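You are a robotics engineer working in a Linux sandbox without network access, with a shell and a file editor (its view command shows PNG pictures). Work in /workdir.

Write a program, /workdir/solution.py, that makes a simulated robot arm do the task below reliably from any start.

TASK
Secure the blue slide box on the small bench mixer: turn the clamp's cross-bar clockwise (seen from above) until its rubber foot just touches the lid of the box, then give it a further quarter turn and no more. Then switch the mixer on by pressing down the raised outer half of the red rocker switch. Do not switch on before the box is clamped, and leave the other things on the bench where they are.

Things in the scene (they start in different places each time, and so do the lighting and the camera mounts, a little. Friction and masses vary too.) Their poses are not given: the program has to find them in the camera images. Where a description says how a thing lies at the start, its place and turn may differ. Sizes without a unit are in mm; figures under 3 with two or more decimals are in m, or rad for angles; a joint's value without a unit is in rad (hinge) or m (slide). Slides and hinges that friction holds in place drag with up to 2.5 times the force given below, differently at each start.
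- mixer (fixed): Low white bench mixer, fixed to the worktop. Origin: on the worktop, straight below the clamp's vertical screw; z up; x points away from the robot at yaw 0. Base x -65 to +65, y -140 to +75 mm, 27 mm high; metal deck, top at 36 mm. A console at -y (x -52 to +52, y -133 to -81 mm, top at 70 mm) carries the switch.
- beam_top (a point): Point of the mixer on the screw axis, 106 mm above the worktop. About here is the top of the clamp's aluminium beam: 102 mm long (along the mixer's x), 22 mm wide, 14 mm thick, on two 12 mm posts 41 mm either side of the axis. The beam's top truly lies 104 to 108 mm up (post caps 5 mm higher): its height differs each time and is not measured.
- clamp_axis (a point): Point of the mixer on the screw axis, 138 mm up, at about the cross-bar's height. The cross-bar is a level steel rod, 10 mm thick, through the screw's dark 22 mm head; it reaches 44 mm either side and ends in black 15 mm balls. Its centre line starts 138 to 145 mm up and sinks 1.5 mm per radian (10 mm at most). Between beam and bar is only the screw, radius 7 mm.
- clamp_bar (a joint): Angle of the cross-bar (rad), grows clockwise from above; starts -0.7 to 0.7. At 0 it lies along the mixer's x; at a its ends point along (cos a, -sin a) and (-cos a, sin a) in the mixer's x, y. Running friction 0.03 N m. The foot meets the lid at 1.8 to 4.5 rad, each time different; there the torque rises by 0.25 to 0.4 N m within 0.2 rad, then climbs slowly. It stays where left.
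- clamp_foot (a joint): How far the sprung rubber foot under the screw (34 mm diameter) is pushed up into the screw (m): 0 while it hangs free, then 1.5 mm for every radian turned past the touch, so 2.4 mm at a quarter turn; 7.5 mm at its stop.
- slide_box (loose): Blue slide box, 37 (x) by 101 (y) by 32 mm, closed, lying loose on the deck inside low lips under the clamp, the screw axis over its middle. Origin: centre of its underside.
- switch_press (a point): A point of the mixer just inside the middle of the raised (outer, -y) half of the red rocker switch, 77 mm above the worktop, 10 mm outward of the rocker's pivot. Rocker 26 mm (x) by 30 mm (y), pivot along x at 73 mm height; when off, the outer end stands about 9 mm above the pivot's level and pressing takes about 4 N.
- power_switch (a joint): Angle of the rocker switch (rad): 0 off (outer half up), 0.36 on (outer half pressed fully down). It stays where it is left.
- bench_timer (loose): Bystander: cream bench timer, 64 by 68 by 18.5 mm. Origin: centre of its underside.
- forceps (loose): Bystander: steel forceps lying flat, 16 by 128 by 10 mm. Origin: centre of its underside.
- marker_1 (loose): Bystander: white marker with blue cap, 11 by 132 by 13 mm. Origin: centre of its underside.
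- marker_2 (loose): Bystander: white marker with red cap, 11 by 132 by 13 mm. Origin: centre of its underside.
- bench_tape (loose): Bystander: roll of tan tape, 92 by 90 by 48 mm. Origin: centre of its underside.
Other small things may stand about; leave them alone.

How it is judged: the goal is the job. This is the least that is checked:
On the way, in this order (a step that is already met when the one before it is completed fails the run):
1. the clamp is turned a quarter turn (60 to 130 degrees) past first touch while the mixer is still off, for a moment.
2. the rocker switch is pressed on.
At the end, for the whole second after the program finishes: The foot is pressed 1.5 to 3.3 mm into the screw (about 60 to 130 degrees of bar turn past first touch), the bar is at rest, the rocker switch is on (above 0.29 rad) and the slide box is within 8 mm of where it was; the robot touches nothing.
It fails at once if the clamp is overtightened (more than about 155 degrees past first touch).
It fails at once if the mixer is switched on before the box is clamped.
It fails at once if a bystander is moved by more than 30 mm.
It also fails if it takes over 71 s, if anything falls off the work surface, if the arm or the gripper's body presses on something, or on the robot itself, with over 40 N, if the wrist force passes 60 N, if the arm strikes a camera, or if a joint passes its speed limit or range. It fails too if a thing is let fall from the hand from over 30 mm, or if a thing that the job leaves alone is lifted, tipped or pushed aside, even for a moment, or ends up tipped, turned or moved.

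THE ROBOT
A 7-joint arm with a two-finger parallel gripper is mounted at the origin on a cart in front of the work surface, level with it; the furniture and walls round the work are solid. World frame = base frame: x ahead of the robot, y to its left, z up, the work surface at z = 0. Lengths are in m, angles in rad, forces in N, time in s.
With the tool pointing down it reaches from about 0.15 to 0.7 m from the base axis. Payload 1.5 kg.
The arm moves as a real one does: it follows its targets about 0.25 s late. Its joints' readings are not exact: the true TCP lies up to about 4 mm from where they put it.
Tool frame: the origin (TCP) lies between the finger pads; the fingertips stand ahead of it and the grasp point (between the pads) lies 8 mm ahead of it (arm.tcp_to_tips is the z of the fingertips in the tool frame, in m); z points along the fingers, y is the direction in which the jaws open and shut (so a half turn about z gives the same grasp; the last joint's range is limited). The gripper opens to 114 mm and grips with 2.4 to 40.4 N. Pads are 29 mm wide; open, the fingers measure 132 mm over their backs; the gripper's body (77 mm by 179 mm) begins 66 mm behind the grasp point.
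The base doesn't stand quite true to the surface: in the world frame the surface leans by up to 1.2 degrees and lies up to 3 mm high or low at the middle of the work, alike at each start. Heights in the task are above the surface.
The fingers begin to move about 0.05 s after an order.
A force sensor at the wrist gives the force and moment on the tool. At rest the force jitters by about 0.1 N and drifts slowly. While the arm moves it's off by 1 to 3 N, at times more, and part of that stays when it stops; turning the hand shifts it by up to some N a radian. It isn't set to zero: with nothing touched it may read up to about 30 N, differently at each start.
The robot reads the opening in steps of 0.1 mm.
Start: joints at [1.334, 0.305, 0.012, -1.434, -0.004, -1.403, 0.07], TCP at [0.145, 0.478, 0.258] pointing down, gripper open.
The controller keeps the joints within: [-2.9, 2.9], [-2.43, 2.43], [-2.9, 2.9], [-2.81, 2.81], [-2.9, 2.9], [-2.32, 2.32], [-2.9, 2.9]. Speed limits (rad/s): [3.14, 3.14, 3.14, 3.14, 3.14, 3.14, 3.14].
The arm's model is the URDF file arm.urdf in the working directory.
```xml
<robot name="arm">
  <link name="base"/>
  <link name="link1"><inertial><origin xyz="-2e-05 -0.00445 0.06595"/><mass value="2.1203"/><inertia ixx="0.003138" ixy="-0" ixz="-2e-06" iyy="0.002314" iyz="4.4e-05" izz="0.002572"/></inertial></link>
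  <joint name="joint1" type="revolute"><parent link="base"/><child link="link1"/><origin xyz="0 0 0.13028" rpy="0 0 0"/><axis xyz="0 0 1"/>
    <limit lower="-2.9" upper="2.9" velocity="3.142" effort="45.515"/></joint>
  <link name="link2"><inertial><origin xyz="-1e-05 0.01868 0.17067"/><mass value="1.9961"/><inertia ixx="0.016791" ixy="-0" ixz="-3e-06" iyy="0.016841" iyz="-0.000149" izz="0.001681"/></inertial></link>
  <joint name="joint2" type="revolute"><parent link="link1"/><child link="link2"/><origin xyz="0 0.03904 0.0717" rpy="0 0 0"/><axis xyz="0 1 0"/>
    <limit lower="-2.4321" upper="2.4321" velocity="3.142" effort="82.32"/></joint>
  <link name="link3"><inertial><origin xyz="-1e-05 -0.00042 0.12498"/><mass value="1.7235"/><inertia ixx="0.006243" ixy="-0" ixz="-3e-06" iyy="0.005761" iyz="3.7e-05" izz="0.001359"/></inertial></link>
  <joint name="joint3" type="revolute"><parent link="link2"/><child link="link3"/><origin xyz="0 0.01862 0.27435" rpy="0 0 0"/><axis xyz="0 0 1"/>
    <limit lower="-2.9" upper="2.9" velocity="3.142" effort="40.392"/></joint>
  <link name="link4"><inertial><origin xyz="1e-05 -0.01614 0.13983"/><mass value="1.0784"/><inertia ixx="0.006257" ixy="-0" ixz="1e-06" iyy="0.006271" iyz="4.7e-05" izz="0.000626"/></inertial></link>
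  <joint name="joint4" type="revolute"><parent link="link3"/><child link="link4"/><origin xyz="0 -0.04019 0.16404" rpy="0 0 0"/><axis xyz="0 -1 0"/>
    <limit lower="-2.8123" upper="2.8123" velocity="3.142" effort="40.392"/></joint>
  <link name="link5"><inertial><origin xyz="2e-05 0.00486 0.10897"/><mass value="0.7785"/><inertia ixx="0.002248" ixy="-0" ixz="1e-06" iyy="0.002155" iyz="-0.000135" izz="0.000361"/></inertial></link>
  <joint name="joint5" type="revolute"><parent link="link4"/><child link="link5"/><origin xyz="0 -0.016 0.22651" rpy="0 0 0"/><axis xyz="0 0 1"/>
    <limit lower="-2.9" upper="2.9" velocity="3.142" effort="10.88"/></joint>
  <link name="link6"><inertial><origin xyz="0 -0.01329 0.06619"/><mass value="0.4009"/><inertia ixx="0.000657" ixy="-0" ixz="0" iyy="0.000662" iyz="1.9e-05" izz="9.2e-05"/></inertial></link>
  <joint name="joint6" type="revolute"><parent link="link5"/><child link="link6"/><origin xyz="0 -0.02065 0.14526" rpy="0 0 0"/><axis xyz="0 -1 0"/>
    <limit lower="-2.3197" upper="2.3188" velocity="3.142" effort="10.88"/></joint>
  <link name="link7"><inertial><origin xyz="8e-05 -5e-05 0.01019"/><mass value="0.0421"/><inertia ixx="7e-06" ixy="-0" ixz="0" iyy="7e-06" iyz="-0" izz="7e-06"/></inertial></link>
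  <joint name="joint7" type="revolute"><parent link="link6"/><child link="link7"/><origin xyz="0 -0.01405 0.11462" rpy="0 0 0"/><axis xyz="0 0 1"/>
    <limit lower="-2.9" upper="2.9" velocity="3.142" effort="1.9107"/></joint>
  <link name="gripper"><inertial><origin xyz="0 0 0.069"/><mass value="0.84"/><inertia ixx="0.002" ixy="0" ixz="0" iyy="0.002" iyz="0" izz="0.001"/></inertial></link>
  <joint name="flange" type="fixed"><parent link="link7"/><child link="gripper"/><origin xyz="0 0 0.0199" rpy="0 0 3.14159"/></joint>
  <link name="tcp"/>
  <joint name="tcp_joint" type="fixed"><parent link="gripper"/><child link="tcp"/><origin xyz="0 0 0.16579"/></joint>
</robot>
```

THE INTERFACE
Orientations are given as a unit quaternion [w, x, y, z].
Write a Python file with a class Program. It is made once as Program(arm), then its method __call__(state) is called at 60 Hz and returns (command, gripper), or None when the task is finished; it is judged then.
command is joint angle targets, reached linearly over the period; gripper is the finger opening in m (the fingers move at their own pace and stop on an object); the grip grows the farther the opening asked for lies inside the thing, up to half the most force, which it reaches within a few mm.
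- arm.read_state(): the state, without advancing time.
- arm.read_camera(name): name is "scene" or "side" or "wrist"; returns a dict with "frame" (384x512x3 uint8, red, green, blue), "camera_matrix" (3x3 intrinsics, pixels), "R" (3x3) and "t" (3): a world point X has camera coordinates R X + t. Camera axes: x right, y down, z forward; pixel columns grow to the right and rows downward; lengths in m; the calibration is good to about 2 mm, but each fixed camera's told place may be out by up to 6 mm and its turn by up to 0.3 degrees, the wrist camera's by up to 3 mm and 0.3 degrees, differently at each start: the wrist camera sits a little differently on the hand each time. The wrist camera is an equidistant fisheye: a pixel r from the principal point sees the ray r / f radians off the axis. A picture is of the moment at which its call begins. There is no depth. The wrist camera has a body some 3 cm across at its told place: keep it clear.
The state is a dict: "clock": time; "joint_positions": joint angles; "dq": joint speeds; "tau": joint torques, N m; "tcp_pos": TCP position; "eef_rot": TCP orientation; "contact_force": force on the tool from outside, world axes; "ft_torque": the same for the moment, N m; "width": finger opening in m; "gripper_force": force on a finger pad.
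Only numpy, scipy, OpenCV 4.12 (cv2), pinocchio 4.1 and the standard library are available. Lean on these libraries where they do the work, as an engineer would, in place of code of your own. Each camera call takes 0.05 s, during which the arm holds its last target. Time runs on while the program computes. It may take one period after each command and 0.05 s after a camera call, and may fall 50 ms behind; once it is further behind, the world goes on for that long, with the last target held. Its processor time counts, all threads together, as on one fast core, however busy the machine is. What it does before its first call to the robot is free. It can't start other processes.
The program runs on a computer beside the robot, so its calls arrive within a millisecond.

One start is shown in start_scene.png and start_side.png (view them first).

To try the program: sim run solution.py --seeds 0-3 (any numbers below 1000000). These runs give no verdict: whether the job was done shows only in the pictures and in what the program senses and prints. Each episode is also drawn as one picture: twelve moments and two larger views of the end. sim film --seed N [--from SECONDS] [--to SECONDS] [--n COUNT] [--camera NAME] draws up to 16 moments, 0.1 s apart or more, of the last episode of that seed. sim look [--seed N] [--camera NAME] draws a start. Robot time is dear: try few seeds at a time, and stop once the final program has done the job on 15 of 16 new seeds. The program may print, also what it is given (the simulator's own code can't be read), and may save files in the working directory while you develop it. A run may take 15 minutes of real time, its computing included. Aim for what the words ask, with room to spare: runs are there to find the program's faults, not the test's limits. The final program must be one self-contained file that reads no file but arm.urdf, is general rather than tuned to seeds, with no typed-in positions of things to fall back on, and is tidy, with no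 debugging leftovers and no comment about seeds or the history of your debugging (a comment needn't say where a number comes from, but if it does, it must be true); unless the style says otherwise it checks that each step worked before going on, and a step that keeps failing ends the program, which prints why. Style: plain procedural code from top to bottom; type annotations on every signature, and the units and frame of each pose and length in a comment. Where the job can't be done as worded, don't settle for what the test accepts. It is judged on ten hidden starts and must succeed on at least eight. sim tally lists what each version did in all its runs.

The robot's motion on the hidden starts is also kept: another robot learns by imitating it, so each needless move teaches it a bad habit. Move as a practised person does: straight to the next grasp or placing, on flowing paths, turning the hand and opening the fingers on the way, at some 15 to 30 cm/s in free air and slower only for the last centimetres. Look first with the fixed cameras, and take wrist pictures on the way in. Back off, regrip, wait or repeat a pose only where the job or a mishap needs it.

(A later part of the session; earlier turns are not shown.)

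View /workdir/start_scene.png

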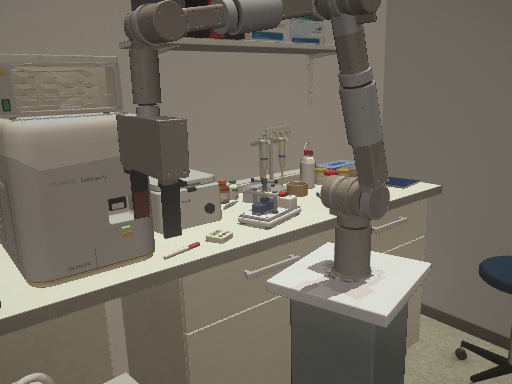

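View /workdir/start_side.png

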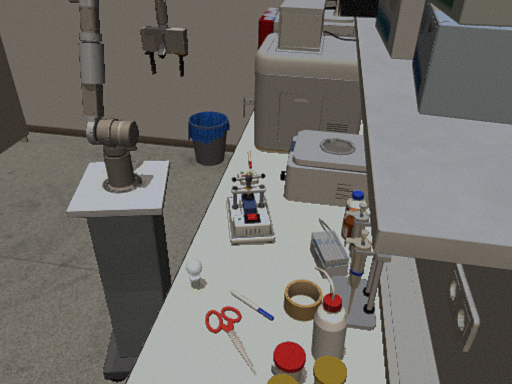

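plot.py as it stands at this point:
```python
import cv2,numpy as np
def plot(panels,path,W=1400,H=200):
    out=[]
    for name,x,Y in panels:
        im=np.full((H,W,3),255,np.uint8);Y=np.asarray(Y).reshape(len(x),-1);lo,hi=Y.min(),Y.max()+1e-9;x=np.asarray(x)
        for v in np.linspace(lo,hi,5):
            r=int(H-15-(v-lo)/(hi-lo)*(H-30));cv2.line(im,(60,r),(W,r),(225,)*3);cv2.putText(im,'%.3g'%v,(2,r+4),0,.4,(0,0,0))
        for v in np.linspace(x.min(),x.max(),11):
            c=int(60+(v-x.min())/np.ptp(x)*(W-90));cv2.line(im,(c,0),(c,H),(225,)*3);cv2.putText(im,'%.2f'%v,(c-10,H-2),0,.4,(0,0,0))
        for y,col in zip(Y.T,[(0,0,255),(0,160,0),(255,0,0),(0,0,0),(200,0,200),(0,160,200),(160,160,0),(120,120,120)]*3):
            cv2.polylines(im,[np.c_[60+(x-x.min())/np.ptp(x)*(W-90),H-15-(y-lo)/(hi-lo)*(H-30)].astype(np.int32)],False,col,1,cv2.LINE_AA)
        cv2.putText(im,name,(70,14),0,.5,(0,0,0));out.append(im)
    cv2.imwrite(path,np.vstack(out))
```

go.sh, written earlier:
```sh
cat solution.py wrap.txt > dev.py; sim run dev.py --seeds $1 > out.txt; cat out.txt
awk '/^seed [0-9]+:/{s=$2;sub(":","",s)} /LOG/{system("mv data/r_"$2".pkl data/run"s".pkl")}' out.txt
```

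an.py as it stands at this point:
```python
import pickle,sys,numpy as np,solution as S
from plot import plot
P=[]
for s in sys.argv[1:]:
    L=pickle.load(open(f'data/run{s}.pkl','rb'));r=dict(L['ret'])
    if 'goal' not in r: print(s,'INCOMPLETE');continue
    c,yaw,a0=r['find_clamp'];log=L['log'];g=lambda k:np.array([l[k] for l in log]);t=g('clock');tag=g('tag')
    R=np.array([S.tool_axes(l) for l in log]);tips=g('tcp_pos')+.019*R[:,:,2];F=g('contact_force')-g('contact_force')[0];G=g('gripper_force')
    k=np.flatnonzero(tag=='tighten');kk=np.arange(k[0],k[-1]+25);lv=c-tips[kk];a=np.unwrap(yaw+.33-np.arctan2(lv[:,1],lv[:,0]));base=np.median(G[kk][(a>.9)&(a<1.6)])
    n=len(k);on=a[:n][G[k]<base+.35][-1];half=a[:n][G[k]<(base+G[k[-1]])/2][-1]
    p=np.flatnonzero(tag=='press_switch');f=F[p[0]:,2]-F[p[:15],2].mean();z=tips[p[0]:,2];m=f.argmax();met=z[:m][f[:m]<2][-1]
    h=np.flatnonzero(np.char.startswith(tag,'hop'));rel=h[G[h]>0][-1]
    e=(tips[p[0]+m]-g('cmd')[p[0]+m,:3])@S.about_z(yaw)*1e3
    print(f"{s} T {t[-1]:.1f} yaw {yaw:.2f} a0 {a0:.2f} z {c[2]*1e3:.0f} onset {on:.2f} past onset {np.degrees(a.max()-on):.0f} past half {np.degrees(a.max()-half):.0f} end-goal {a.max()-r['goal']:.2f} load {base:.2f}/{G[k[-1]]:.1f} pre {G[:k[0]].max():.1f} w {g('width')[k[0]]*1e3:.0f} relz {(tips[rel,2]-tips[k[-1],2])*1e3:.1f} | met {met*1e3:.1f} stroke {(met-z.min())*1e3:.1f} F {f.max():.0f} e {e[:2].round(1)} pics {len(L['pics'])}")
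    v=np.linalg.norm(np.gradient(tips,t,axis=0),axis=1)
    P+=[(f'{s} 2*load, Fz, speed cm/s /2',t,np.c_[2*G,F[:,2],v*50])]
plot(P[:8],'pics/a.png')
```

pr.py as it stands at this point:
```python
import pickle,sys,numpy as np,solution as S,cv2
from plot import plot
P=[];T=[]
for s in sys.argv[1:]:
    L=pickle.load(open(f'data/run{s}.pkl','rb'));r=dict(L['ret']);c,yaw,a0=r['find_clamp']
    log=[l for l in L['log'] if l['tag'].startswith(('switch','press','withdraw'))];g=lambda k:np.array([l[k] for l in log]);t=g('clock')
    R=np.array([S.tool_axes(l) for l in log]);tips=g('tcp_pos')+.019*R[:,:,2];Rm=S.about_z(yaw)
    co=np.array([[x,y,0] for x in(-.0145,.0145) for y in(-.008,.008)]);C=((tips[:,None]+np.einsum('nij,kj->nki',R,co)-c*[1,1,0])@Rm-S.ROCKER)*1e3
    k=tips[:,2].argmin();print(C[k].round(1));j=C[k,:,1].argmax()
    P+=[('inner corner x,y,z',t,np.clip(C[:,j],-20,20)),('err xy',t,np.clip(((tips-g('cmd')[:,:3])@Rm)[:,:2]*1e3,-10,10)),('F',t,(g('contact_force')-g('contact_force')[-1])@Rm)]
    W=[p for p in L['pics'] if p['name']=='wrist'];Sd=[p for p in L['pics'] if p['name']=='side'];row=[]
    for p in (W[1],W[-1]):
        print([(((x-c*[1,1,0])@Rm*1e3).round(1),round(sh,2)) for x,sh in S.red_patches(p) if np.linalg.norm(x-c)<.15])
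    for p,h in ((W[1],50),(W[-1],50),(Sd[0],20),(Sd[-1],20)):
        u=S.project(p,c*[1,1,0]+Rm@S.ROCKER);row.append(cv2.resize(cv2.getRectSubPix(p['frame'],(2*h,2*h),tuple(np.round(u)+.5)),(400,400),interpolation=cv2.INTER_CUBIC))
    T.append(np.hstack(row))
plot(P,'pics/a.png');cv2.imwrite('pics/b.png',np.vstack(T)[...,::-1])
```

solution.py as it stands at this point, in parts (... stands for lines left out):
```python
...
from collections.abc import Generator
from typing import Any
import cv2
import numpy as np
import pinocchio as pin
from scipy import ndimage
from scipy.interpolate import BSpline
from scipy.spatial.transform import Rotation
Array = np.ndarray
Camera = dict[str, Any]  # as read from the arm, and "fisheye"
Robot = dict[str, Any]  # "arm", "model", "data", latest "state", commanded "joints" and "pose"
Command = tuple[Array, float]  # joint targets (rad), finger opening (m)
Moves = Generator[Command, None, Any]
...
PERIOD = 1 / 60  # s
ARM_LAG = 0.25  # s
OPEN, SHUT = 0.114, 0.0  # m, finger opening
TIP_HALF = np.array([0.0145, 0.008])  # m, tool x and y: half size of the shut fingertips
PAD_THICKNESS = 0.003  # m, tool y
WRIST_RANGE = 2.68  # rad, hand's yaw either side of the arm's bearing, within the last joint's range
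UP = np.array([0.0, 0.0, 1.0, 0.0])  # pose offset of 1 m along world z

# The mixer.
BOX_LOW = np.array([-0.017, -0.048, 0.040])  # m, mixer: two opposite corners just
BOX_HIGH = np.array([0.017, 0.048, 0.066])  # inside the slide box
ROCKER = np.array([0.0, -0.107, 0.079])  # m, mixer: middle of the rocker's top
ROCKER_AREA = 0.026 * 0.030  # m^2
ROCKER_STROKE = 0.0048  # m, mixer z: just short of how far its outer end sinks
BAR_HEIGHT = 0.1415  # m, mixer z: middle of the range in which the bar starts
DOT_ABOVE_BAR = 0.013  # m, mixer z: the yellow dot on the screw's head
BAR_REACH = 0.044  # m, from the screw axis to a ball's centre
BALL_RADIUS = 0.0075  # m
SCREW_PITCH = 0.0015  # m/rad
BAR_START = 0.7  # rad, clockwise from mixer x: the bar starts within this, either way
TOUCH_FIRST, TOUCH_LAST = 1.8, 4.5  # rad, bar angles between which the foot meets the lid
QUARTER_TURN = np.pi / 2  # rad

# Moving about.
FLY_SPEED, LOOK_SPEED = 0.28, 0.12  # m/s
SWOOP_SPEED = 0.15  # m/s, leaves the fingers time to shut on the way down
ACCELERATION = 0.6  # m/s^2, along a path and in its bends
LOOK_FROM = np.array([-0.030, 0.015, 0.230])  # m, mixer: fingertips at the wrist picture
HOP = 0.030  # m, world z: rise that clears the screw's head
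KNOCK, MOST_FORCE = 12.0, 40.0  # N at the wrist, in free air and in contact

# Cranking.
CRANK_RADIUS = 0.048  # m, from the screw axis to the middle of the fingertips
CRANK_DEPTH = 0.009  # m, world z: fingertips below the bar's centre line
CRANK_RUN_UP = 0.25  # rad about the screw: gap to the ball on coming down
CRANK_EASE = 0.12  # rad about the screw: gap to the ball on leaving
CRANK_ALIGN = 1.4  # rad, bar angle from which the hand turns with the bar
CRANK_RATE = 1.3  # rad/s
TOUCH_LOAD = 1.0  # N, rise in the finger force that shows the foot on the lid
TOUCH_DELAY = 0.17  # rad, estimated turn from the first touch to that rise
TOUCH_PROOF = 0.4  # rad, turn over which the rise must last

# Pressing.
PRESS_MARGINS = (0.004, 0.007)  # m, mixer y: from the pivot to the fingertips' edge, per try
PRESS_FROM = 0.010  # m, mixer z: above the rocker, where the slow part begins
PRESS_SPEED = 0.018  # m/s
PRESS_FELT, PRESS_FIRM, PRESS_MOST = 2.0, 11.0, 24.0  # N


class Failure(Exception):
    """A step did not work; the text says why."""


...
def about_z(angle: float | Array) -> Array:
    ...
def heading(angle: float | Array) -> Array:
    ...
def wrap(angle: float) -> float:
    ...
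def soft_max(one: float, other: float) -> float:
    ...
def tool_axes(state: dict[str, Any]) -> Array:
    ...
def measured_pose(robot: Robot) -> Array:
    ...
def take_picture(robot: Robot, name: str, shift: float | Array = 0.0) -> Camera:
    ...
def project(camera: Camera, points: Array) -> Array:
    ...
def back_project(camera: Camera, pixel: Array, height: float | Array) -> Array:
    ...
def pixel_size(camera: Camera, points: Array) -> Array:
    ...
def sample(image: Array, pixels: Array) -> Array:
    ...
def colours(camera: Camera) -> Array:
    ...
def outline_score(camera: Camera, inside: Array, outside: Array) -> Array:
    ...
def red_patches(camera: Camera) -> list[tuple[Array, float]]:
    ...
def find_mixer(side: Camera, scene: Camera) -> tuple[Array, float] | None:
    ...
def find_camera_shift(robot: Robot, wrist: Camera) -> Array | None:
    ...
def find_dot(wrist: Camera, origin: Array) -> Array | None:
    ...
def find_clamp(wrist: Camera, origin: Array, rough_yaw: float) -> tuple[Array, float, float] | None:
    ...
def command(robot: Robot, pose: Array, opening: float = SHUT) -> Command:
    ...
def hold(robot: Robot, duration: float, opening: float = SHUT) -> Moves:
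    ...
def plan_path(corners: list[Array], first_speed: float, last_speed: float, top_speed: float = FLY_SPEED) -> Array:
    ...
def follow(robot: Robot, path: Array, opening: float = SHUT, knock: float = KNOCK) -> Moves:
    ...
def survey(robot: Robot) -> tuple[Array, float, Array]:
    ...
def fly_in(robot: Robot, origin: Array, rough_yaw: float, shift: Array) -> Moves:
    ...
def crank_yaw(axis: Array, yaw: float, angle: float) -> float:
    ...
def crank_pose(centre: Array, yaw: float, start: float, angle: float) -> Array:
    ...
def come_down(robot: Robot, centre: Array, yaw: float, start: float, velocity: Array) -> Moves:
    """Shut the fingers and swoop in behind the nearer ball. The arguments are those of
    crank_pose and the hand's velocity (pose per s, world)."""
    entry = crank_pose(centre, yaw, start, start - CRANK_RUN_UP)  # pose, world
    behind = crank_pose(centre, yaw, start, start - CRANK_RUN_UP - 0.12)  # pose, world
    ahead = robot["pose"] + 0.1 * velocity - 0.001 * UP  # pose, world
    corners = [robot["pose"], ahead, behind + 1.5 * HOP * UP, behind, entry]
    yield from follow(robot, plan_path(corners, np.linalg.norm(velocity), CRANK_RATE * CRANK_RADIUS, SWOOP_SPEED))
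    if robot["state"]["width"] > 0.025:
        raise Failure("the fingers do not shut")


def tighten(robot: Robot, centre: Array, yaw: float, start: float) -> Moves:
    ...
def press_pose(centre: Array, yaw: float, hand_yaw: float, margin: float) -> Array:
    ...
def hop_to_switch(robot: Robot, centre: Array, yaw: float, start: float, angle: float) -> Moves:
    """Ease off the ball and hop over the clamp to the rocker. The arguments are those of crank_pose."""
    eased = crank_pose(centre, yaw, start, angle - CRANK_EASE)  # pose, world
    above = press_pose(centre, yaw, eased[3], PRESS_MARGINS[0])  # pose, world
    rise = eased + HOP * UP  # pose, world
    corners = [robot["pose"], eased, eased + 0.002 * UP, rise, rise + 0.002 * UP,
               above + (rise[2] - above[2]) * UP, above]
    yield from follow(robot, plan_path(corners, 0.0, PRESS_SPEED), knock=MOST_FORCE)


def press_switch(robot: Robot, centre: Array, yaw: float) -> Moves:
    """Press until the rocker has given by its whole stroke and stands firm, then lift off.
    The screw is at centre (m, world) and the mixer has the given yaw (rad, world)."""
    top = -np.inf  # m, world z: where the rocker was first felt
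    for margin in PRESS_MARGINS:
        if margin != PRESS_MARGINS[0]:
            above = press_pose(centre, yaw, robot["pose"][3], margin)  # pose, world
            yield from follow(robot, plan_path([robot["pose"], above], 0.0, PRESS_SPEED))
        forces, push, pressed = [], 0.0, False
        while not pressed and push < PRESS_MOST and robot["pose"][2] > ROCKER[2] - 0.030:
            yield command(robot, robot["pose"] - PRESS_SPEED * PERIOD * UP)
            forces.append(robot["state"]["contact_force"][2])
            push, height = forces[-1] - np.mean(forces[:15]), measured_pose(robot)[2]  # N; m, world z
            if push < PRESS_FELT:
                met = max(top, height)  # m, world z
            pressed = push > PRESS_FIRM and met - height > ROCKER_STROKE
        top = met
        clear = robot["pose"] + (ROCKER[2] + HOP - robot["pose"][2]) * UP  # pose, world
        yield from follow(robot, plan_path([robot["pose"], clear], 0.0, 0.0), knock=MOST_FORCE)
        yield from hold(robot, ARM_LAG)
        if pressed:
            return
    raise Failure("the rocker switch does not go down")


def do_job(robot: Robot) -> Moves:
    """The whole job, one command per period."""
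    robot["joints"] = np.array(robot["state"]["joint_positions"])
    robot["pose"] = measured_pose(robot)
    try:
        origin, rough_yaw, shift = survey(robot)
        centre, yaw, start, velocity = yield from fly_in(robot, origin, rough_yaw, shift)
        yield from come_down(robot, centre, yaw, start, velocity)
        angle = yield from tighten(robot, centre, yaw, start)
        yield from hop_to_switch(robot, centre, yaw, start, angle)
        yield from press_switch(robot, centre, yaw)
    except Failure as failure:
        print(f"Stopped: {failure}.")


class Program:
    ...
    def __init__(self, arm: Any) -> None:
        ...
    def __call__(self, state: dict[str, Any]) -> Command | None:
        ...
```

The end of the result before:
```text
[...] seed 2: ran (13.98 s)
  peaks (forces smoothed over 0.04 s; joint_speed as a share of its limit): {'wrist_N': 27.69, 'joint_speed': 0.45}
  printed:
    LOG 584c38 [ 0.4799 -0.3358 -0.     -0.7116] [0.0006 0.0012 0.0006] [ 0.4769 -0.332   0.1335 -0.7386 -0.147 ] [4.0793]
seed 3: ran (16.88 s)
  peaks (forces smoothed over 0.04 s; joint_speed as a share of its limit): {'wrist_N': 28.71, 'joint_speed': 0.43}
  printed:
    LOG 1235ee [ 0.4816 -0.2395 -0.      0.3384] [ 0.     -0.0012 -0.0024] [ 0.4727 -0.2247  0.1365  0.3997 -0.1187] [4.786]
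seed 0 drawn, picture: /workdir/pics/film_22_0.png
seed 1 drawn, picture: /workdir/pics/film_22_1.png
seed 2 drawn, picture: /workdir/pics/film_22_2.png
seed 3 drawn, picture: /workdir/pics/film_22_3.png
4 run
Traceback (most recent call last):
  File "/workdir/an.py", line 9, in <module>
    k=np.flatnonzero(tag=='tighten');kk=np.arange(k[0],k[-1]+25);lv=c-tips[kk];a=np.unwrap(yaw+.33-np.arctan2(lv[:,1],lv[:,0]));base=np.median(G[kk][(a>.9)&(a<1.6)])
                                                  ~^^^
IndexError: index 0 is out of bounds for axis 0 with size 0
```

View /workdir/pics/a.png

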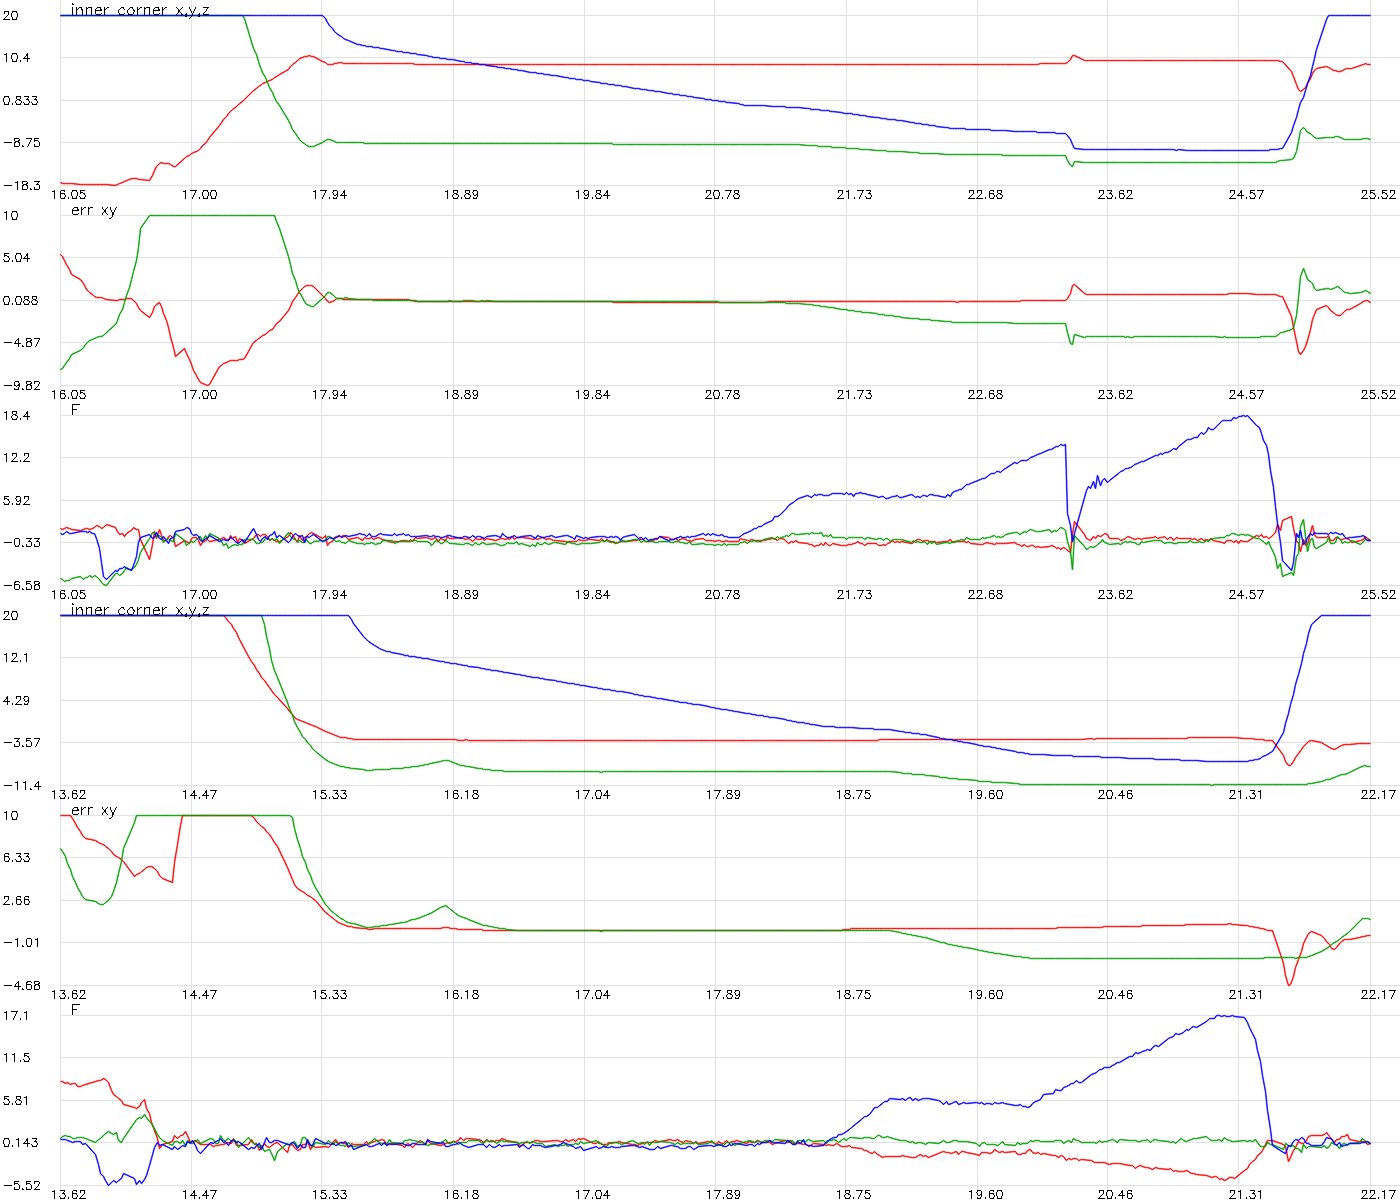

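```bash
cd /workdir; sed -i "s#tag=='tighten'#tag=='tighten/tighten'#" an.py; python an.py 0 2 3; cp pics/a.png pics/c.png
cat > pr.py <<'E'
import pickle,sys,numpy as np,solution as S,cv2
from plot import plot
P=[]
for s in sys.argv[1:]:
    L=pickle.load(open(f'data/run{s}.pkl','rb'));r=dict(L['ret']);c,yaw,a0=r['find_clamp']
    log=[l for l in L['log'] if l['tag'].startswith('press')];g=lambda k:np.array([l[k] for l in log]);t=g('clock')
    R=np.array([S.tool_axes(l) for l in log]);tips=g('tcp_pos')+.019*R[:,:,2];Rm=S.about_z(yaw)
    co=np.array([[x,y,0] for x in(-.0145,.0145) for y in(-.008,.008)]);C=((tips[:,None]+np.einsum('nij,kj->nki',R,co)-c*[1,1,0])@Rm-S.ROCKER)*1e3
    k=tips[:,2].argmin();print(C[k].round(1).tolist());j=C[k,:,1].argmax()
    P+=[(s+' inner corner x,y,z',t,np.clip(C[:,j],-10,5)),('F',t,(g('contact_force')-g('contact_force')[-1])@Rm)]
plot(P,'pics/a.png')
E
python pr.py 0 2 3
```

View /workdir/pics/a.png

View /workdir/pics/c.png

```text
0 T 12.4 yaw -0.53 a0 0.44 z 134 onset 3.52 past onset 93 past half 80 end-goal 0.03 load 0.28/2.7 pre 0.0 w 10 relz 0.3 | met 79.3 stroke 5.0 F 27 e [ 0.5 -1.3] pics 4
2 T 12.7 yaw -0.74 a0 -0.15 z 134 onset 2.50 past onset 92 past half 79 end-goal 0.03 load 0.28/3.0 pre 0.0 w 8 relz 0.3 | met 78.3 stroke 4.9 F 27 e [ 0.4 -0.6] pics 4
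3 T 15.6 yaw 0.40 a0 -0.12 z 136 onset 3.18 past onset 96 past half 77 end-goal 0.06 load 0.27/3.6 pre 0.0 w 23 relz 0.9 | met 78.1 stroke 4.9 F 29 e [-0.  -2.4] pics 4
[[12.0, -9.5, -4.7], [-3.4, -5.3, -4.7], [4.3, -37.5, -4.6], [-11.1, -33.2, -4.7]]
[[-3.8, -4.6, -5.7], [-15.4, -15.6, -5.7], [16.1, -25.7, -5.6], [4.5, -36.7, -5.6]]
[[7.6, -7.0, -5.8], [-8.4, -7.7, -5.8], [8.9, -35.9, -5.7], [-7.0, -36.7, -5.8]]
```

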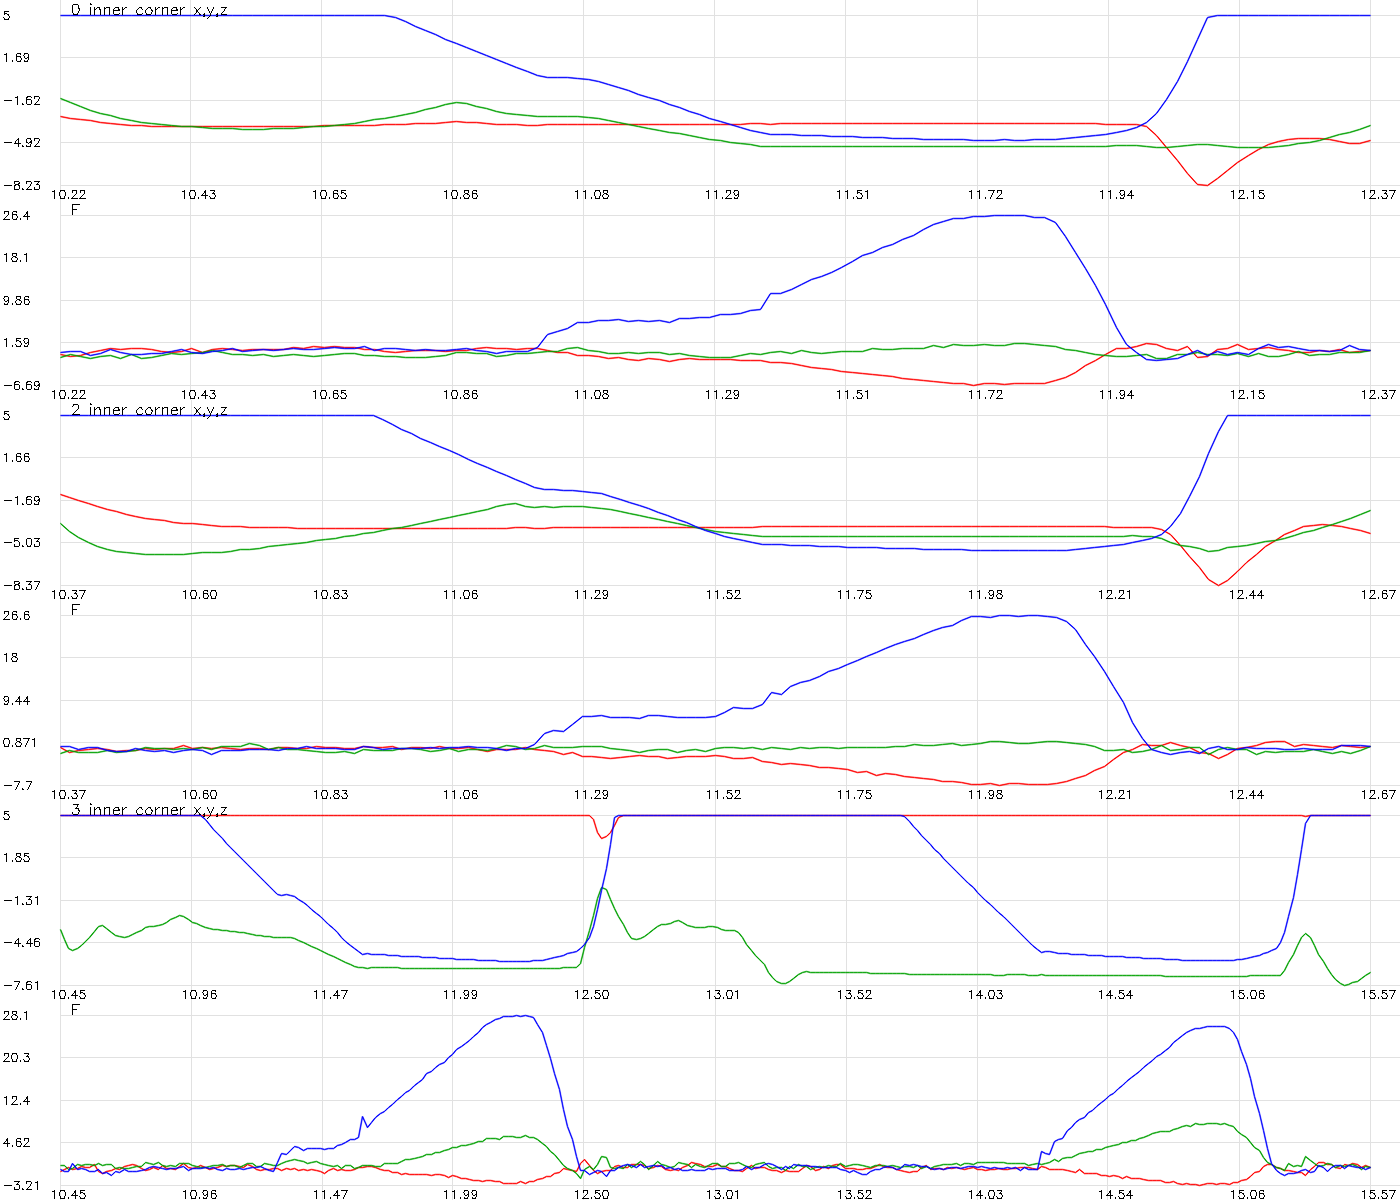

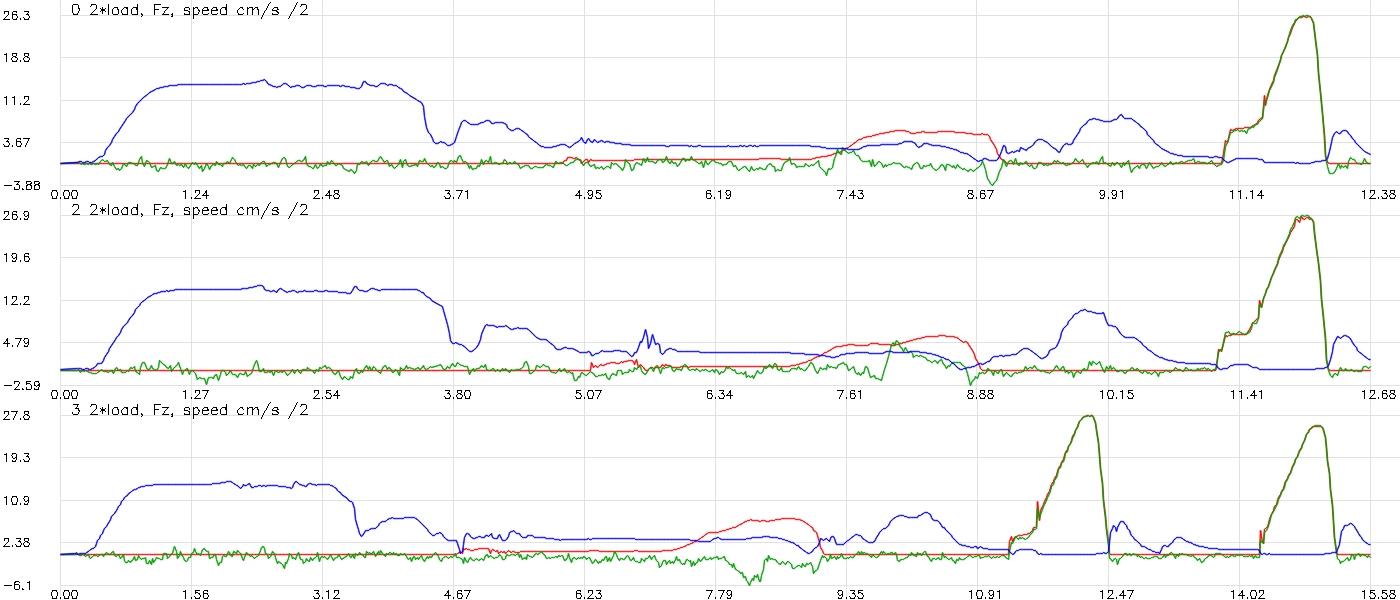

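```bash
cd /workdir; python - <<'E'
s=open('solution.py').read()
i=s.index('def press_switch');j=s.index('def do_job')
s=s[:i]+'''def press(robot: Robot, top: float | None) -> Moves:
    """Press down until the rocker has given by its stroke and stands firm, then lift off.
    Returns whether it did, and the height (m, world z) at which it was first felt; top is
    that height from an earlier try."""
    tare = robot["state"]["contact_force"][2]  # N, world z
    push, pressed = 0.0, False
    while not pressed and push < PRESS_MOST and robot["pose"][2] > ROCKER[2] - PRESS_BEYOND:
        yield command(robot, robot["pose"] - PRESS_SPEED * PERIOD * UP)
        push = robot["state"]["contact_force"][2] - tare
        height = measured_pose(robot)[2]  # m, world z
        if top is None and robot["state"]["gripper_force"] > PRESS_FELT:
            top = height
        pressed = top is not None and top - height > ROCKER_STROKE and push > PRESS_FIRM
    clear = robot["pose"] + (ROCKER[2] + HOP - robot["pose"][2]) * UP  # pose, world
    yield from follow(robot, plan_path([robot["pose"], clear], 0.0, 0.0), knock=MOST_FORCE)
    yield from hold(robot, ARM_LAG)
    return pressed, top


def switch_on(robot: Robot, centre: Array, yaw: float) -> Moves:
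    """Press the rocker, and once more further out if it does not give. The screw is at centre
    (m, world) and the mixer has the given yaw (rad, world)."""
    pressed, top = yield from press(robot, None)
    if not pressed:
        above = press_pose(centre, yaw, robot["pose"][3], 1.5 * PRESS_MARGIN)  # pose, world
        yield from follow(robot, plan_path([robot["pose"], above], 0.0, PRESS_SPEED))
        pressed, _ = yield from press(robot, top)
    if not pressed:
        raise Failure("the rocker switch does not go down")


'''+s[j:]
s=s.replace("yield from press_switch(","yield from switch_on(").replace("PRESS_MARGINS[0]","PRESS_MARGIN")
s=s.replace("PRESS_MARGINS = (0.004, 0.007)  # m, mixer y: from the pivot to the fingertips' edge, per try","PRESS_MARGIN = 0.0045  # m, mixer y: from the rocker's pivot to the fingertips' edge")
s=s.replace("PRESS_SPEED = ","PRESS_BEYOND = 0.030  # m, mixer z: below the rocker, the lowest target\nPRESS_SPEED = ")
s=s.replace("PRESS_FELT, PRESS_FIRM, PRESS_MOST = 2.0, 11.0, 24.0  # N","PRESS_FELT = 0.3  # N, finger force\nPRESS_FIRM, PRESS_MOST = 10.0, 22.0  # N at the wrist")
s=s.replace("ROCKER_STROKE = 0.0048","ROCKER_STROKE = 0.0037").replace("SWOOP_SPEED = 0.15","SWOOP_SPEED = 0.14").replace("0.015, 0.230]","0.015, 0.245]").replace('["width"] > 0.025','["width"] > OPEN / 3')
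open('solution.py','w').write(s)
E
sed -i "s#tag=='press_switch'#tag=='switch_on/press'#" an.py; sed -i "s#startswith('press')#startswith('switch')#" pr.py
sh go.sh 1,3,4,7,8,10 | grep -v -e printed -e drawn; python an.py 1 3 4 7 8 10
```

View /workdir/pics/a.png

```text
seed 1: ran (14.45 s)
  peaks (forces smoothed over 0.04 s; joint_speed as a share of its limit): {'wrist_N': 15.16, 'joint_speed': 0.43}
    LOG e1deab [ 0.4325 -0.2482 -0.      0.2184] [-0.0024  0.     -0.0012] [ 0.4256 -0.2336  0.1395  0.2461 -0.2523] [5.5728]
seed 3: ran (13.93 s)
  peaks (forces smoothed over 0.04 s; joint_speed as a share of its limit): {'wrist_N': 14.94, 'joint_speed': 0.43}
    LOG 1235ee [ 0.4816 -0.2395 -0.      0.3384] [ 0.     -0.0012 -0.0024] [ 0.4726 -0.225   0.1365  0.4026 -0.1158] [4.7861]
seed 4: ran (14.63 s)
  peaks (forces smoothed over 0.04 s; joint_speed as a share of its limit): {'wrist_N': 13.95, 'joint_speed': 0.41}
    LOG 7a6769 [ 0.4944 -0.3066 -0.     -0.2316] [ 0.     -0.0024  0.0012] [ 0.4992 -0.2943  0.1375 -0.2744 -0.1428] [5.5206]
seed 7: ran (13.1 s)
  peaks (forces smoothed over 0.04 s; joint_speed as a share of its limit): {'wrist_N': 16.08, 'joint_speed': 0.43}
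    LOG f17570 [ 0.4782 -0.1766 -0.     -0.1716] [-0.0006 -0.0006 -0.0012] [ 0.4832 -0.1725  0.1385 -0.2106 -0.379 ] [3.7114]
seed 8: ran (13.63 s)
  peaks (forces smoothed over 0.04 s; joint_speed as a share of its limit): {'wrist_N': 16.71, 'joint_speed': 0.43}
    LOG a2670a [ 0.4174 -0.1882 -0.      0.0984] [-0.0012  0.     -0.0018] [ 0.4115 -0.1733  0.1395  0.1241 -0.4543] [4.6892]
seed 10: ran (14.15 s)
  peaks (forces smoothed over 0.04 s; joint_speed as a share of its limit): {'wrist_N': 15.96, 'joint_speed': 0.42}
    LOG c5f056 [ 0.399  -0.3238 -0.     -0.1116] [-0.0018  0.      0.0012] [ 0.4001 -0.3251  0.1365 -0.1213  0.0703] [5.2216]
6 run
1 T 13.2 yaw 0.25 a0 -0.25 z 140 onset 3.96 past onset 94 past half 79 end-goal 0.03 load 0.27/2.8 pre 0.0 w 10 relz 1.7 | met 78.7 stroke 4.8 F 16 e [ 0.7 -1.9] pics 4
3 T 12.6 yaw 0.40 a0 -0.12 z 136 onset 3.18 past onset 95 past half 78 end-goal 0.06 load 0.27/3.5 pre 0.0 w 8 relz 1.0 | met 78.4 stroke 4.9 F 16 e [-0.  -2.4] pics 4
4 T 13.3 yaw -0.27 a0 -0.14 z 138 onset 3.95 past onset 92 past half 81 end-goal 0.03 load 0.29/2.5 pre 0.0 w 6 relz 5.7 | met 77.7 stroke 4.8 F 15 e [ 0.3 -1.9] pics 4
7 T 11.8 yaw -0.21 a0 -0.38 z 138 onset 2.14 past onset 91 past half 76 end-goal 0.01 load 0.28/3.4 pre 0.0 w 8 relz -0.1 | met 79.6 stroke 4.6 F 16 e [ 0.5 -1.3] pics 4
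8 T 12.3 yaw 0.12 a0 -0.45 z 139 onset 3.08 past onset 95 past half 78 end-goal 0.04 load 0.28/3.1 pre 0.0 w 10 relz 0.5 | met 79.9 stroke 4.9 F 17 e [ 0.5 -1.9] pics 4
10 T 12.8 yaw -0.12 a0 0.07 z 136 onset 3.63 past onset 94 past half 81 end-goal 0.05 load 0.28/2.7 pre 0.0 w 6 relz -0.3 | met 78.1 stroke 4.7 F 17 e [ 1.3 -1.1] pics 4
```

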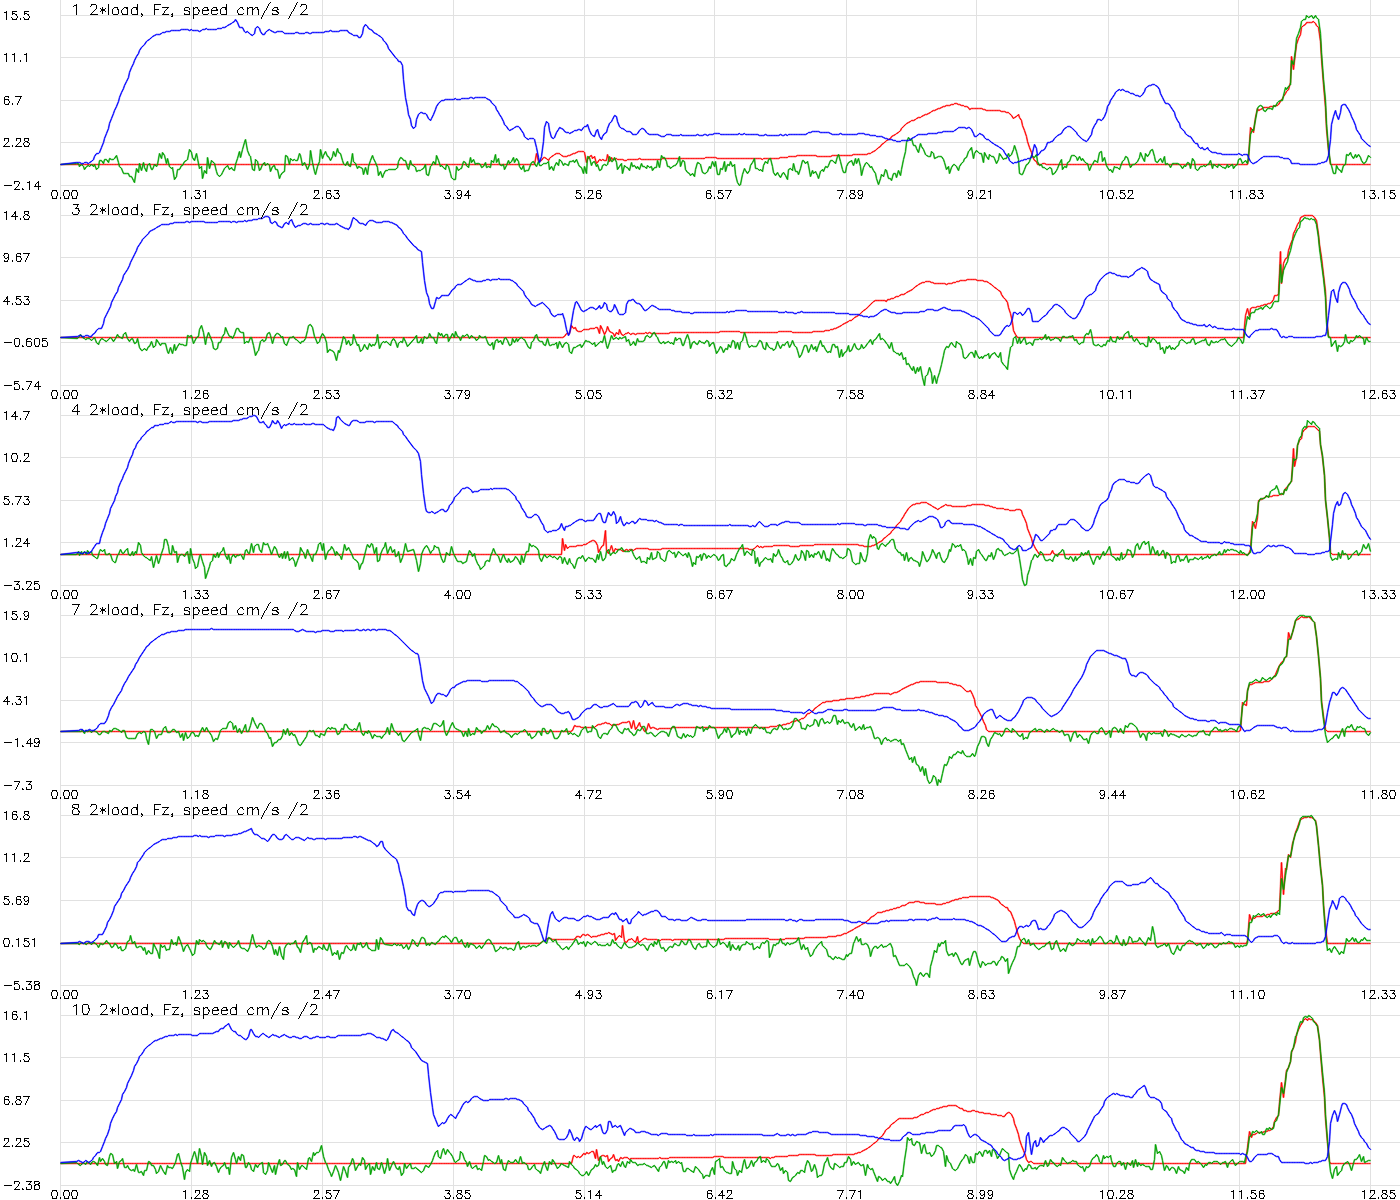

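```bash
cd /workdir; cat > marg.py <<'E'
import pickle,sys,numpy as np,solution as S
np.set_printoptions(precision=2,suppress=True,linewidth=200)
for s in sys.argv[1:]:
    L=pickle.load(open(f'data/run{s}.pkl','rb'));r=dict(L['ret']);c,yaw,a0=r['find_clamp'];p=L['pics']
    def hz(c,k,g=1):
        f=c['frame'].astype(float);h=np.percentile(f,85,axis=(0,1));return dict(c,frame=np.clip(g*(f*(1-k)+k*h)+np.random.randn(*f.shape)*2,0,255).astype(np.uint8))
    class A:tcp_to_tips=.019
    out=['','','']
    for k,g in [(0,.5),(0,1.3),(.1,1),(.2,1),(.3,1),(.4,1)]:
        m=S.find_mixer(hz(p[0],k,g),hz(p[1],k,g));out[0]+='-' if m is None else 'o' if np.linalg.norm(m[0][:2]-c[:2])<.025 else 'X'
        m=S.find_camera_shift({'state':p[2]['st'],'arm':A},hz(p[2],k,g));out[1]+='-' if m is None else 'o' if np.linalg.norm(m-r['find_camera_shift'])<.0015 else 'X'
        m=S.find_clamp(hz(p[3],k,g),*r['find_mixer']);out[2]+='-' if m is None else 'o' if np.linalg.norm(m[0]-c)<.003 and abs(m[2]-a0)<.06 else 'X'
    log=L['log'];g=lambda k:np.array([l[k] for l in log]);tag=g('tag');R=np.array([S.tool_axes(l) for l in log]);tips=g('tcp_pos')+.019*R[:,:,2]
    def dist(B,k,rad):
        d=np.einsum('nji,nj->ni',R[k],B-tips[k]);return np.linalg.norm(np.maximum(np.c_[abs(d[:,0])-.0145,abs(d[:,1])-.009-g('width')[k]/2,d[:,2]],0),axis=1)-rad
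    k=np.flatnonzero(g('gripper_force')>0)[0];B=c-.044*S.heading(yaw-a0);kk=np.arange(k);kk=kk[tips[kk,2]>c[2]]
    h=np.flatnonzero(np.char.startswith(tag,'hop')|np.char.startswith(tag,'sw'))[35:];C=c-[0,0,.0015*(r['goal']-a0)];u=.044*S.heading(yaw-r['goal'])
    print(s,*out,'depth at contact %.1f, descent gap %.1f'%((c[2]-tips[k,2])*1e3,dist(B,kk,.0075).min()*1e3),'hop gaps',1e3*np.array([dist(C-u,h,.0075).min(),dist(C+u,h,.0075).min(),dist(C+[0,0,.002],h,.014).min()]))
E
python marg.py 0 2 1 3 4 7 8 10
cp wrap.txt wrap0.txt; cat >> wrap.txt <<'E'
_cy=crank_yaw
def crank_yaw(axis,yaw,angle): return soft_max(_cy(axis,yaw,angle),yaw+np.pi-4.5)
E
sh go.sh 4 | grep -v printed; cp wrap0.txt wrap.txt; python an.py 4
```

View /workdir/pics/a.png

```text
0 ooooo- oooooo oooooo depth at contact 7.4, descent gap 10.6 hop gaps [-0.5  62.85 12.72]
2 ooooo- oooooo oooooo depth at contact 10.3, descent gap 12.8 hop gaps [ 2.68 65.38 15.96]
1 oooooo oooooo oooooo depth at contact 9.9, descent gap 10.3 hop gaps [-1.41 62.7  12.52]
3 oooooo oooooo oooooX depth at contact 10.1, descent gap 11.1 hop gaps [ 4.02 61.72 12.53]
4 oooo-- oooooo ooooXX depth at contact 10.1, descent gap 10.1 hop gaps [-2.05 62.51 12.28]
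7 ooo--- oooooo ooooXX depth at contact 10.0, descent gap 8.5 hop gaps [ 5.21 65.59 16.54]
8 ooo--- oooooo oooXXX depth at contact 9.5, descent gap 8.8 hop gaps [ 3.06 62.29 12.81]
10 ooo--- oooooo oooooX depth at contact 9.9, descent gap 12.6 hop gaps [-1.5  61.87 11.67]
seed 4: ran (14.57 s)
  peaks (forces smoothed over 0.04 s; joint_speed as a share of its limit): {'wrist_N': 14.15, 'joint_speed': 0.41}
    LOG 7a6769 [ 0.4944 -0.3066 -0.     -0.2316] [ 0.     -0.0024  0.0012] [ 0.4992 -0.2943  0.1375 -0.2744 -0.1428] [5.5233]
seed 4 drawn, picture: /workdir/pics/film_29_4.png
1 run
4 T 13.3 yaw -0.27 a0 -0.14 z 138 onset 3.95 past onset 81 past half 12 end-goal -0.16 load 0.29/2.5 pre 0.0 w 6 relz 16.0 | met 77.7 stroke 4.7 F 15 e [ 0.5 -1.7] pics 4
```

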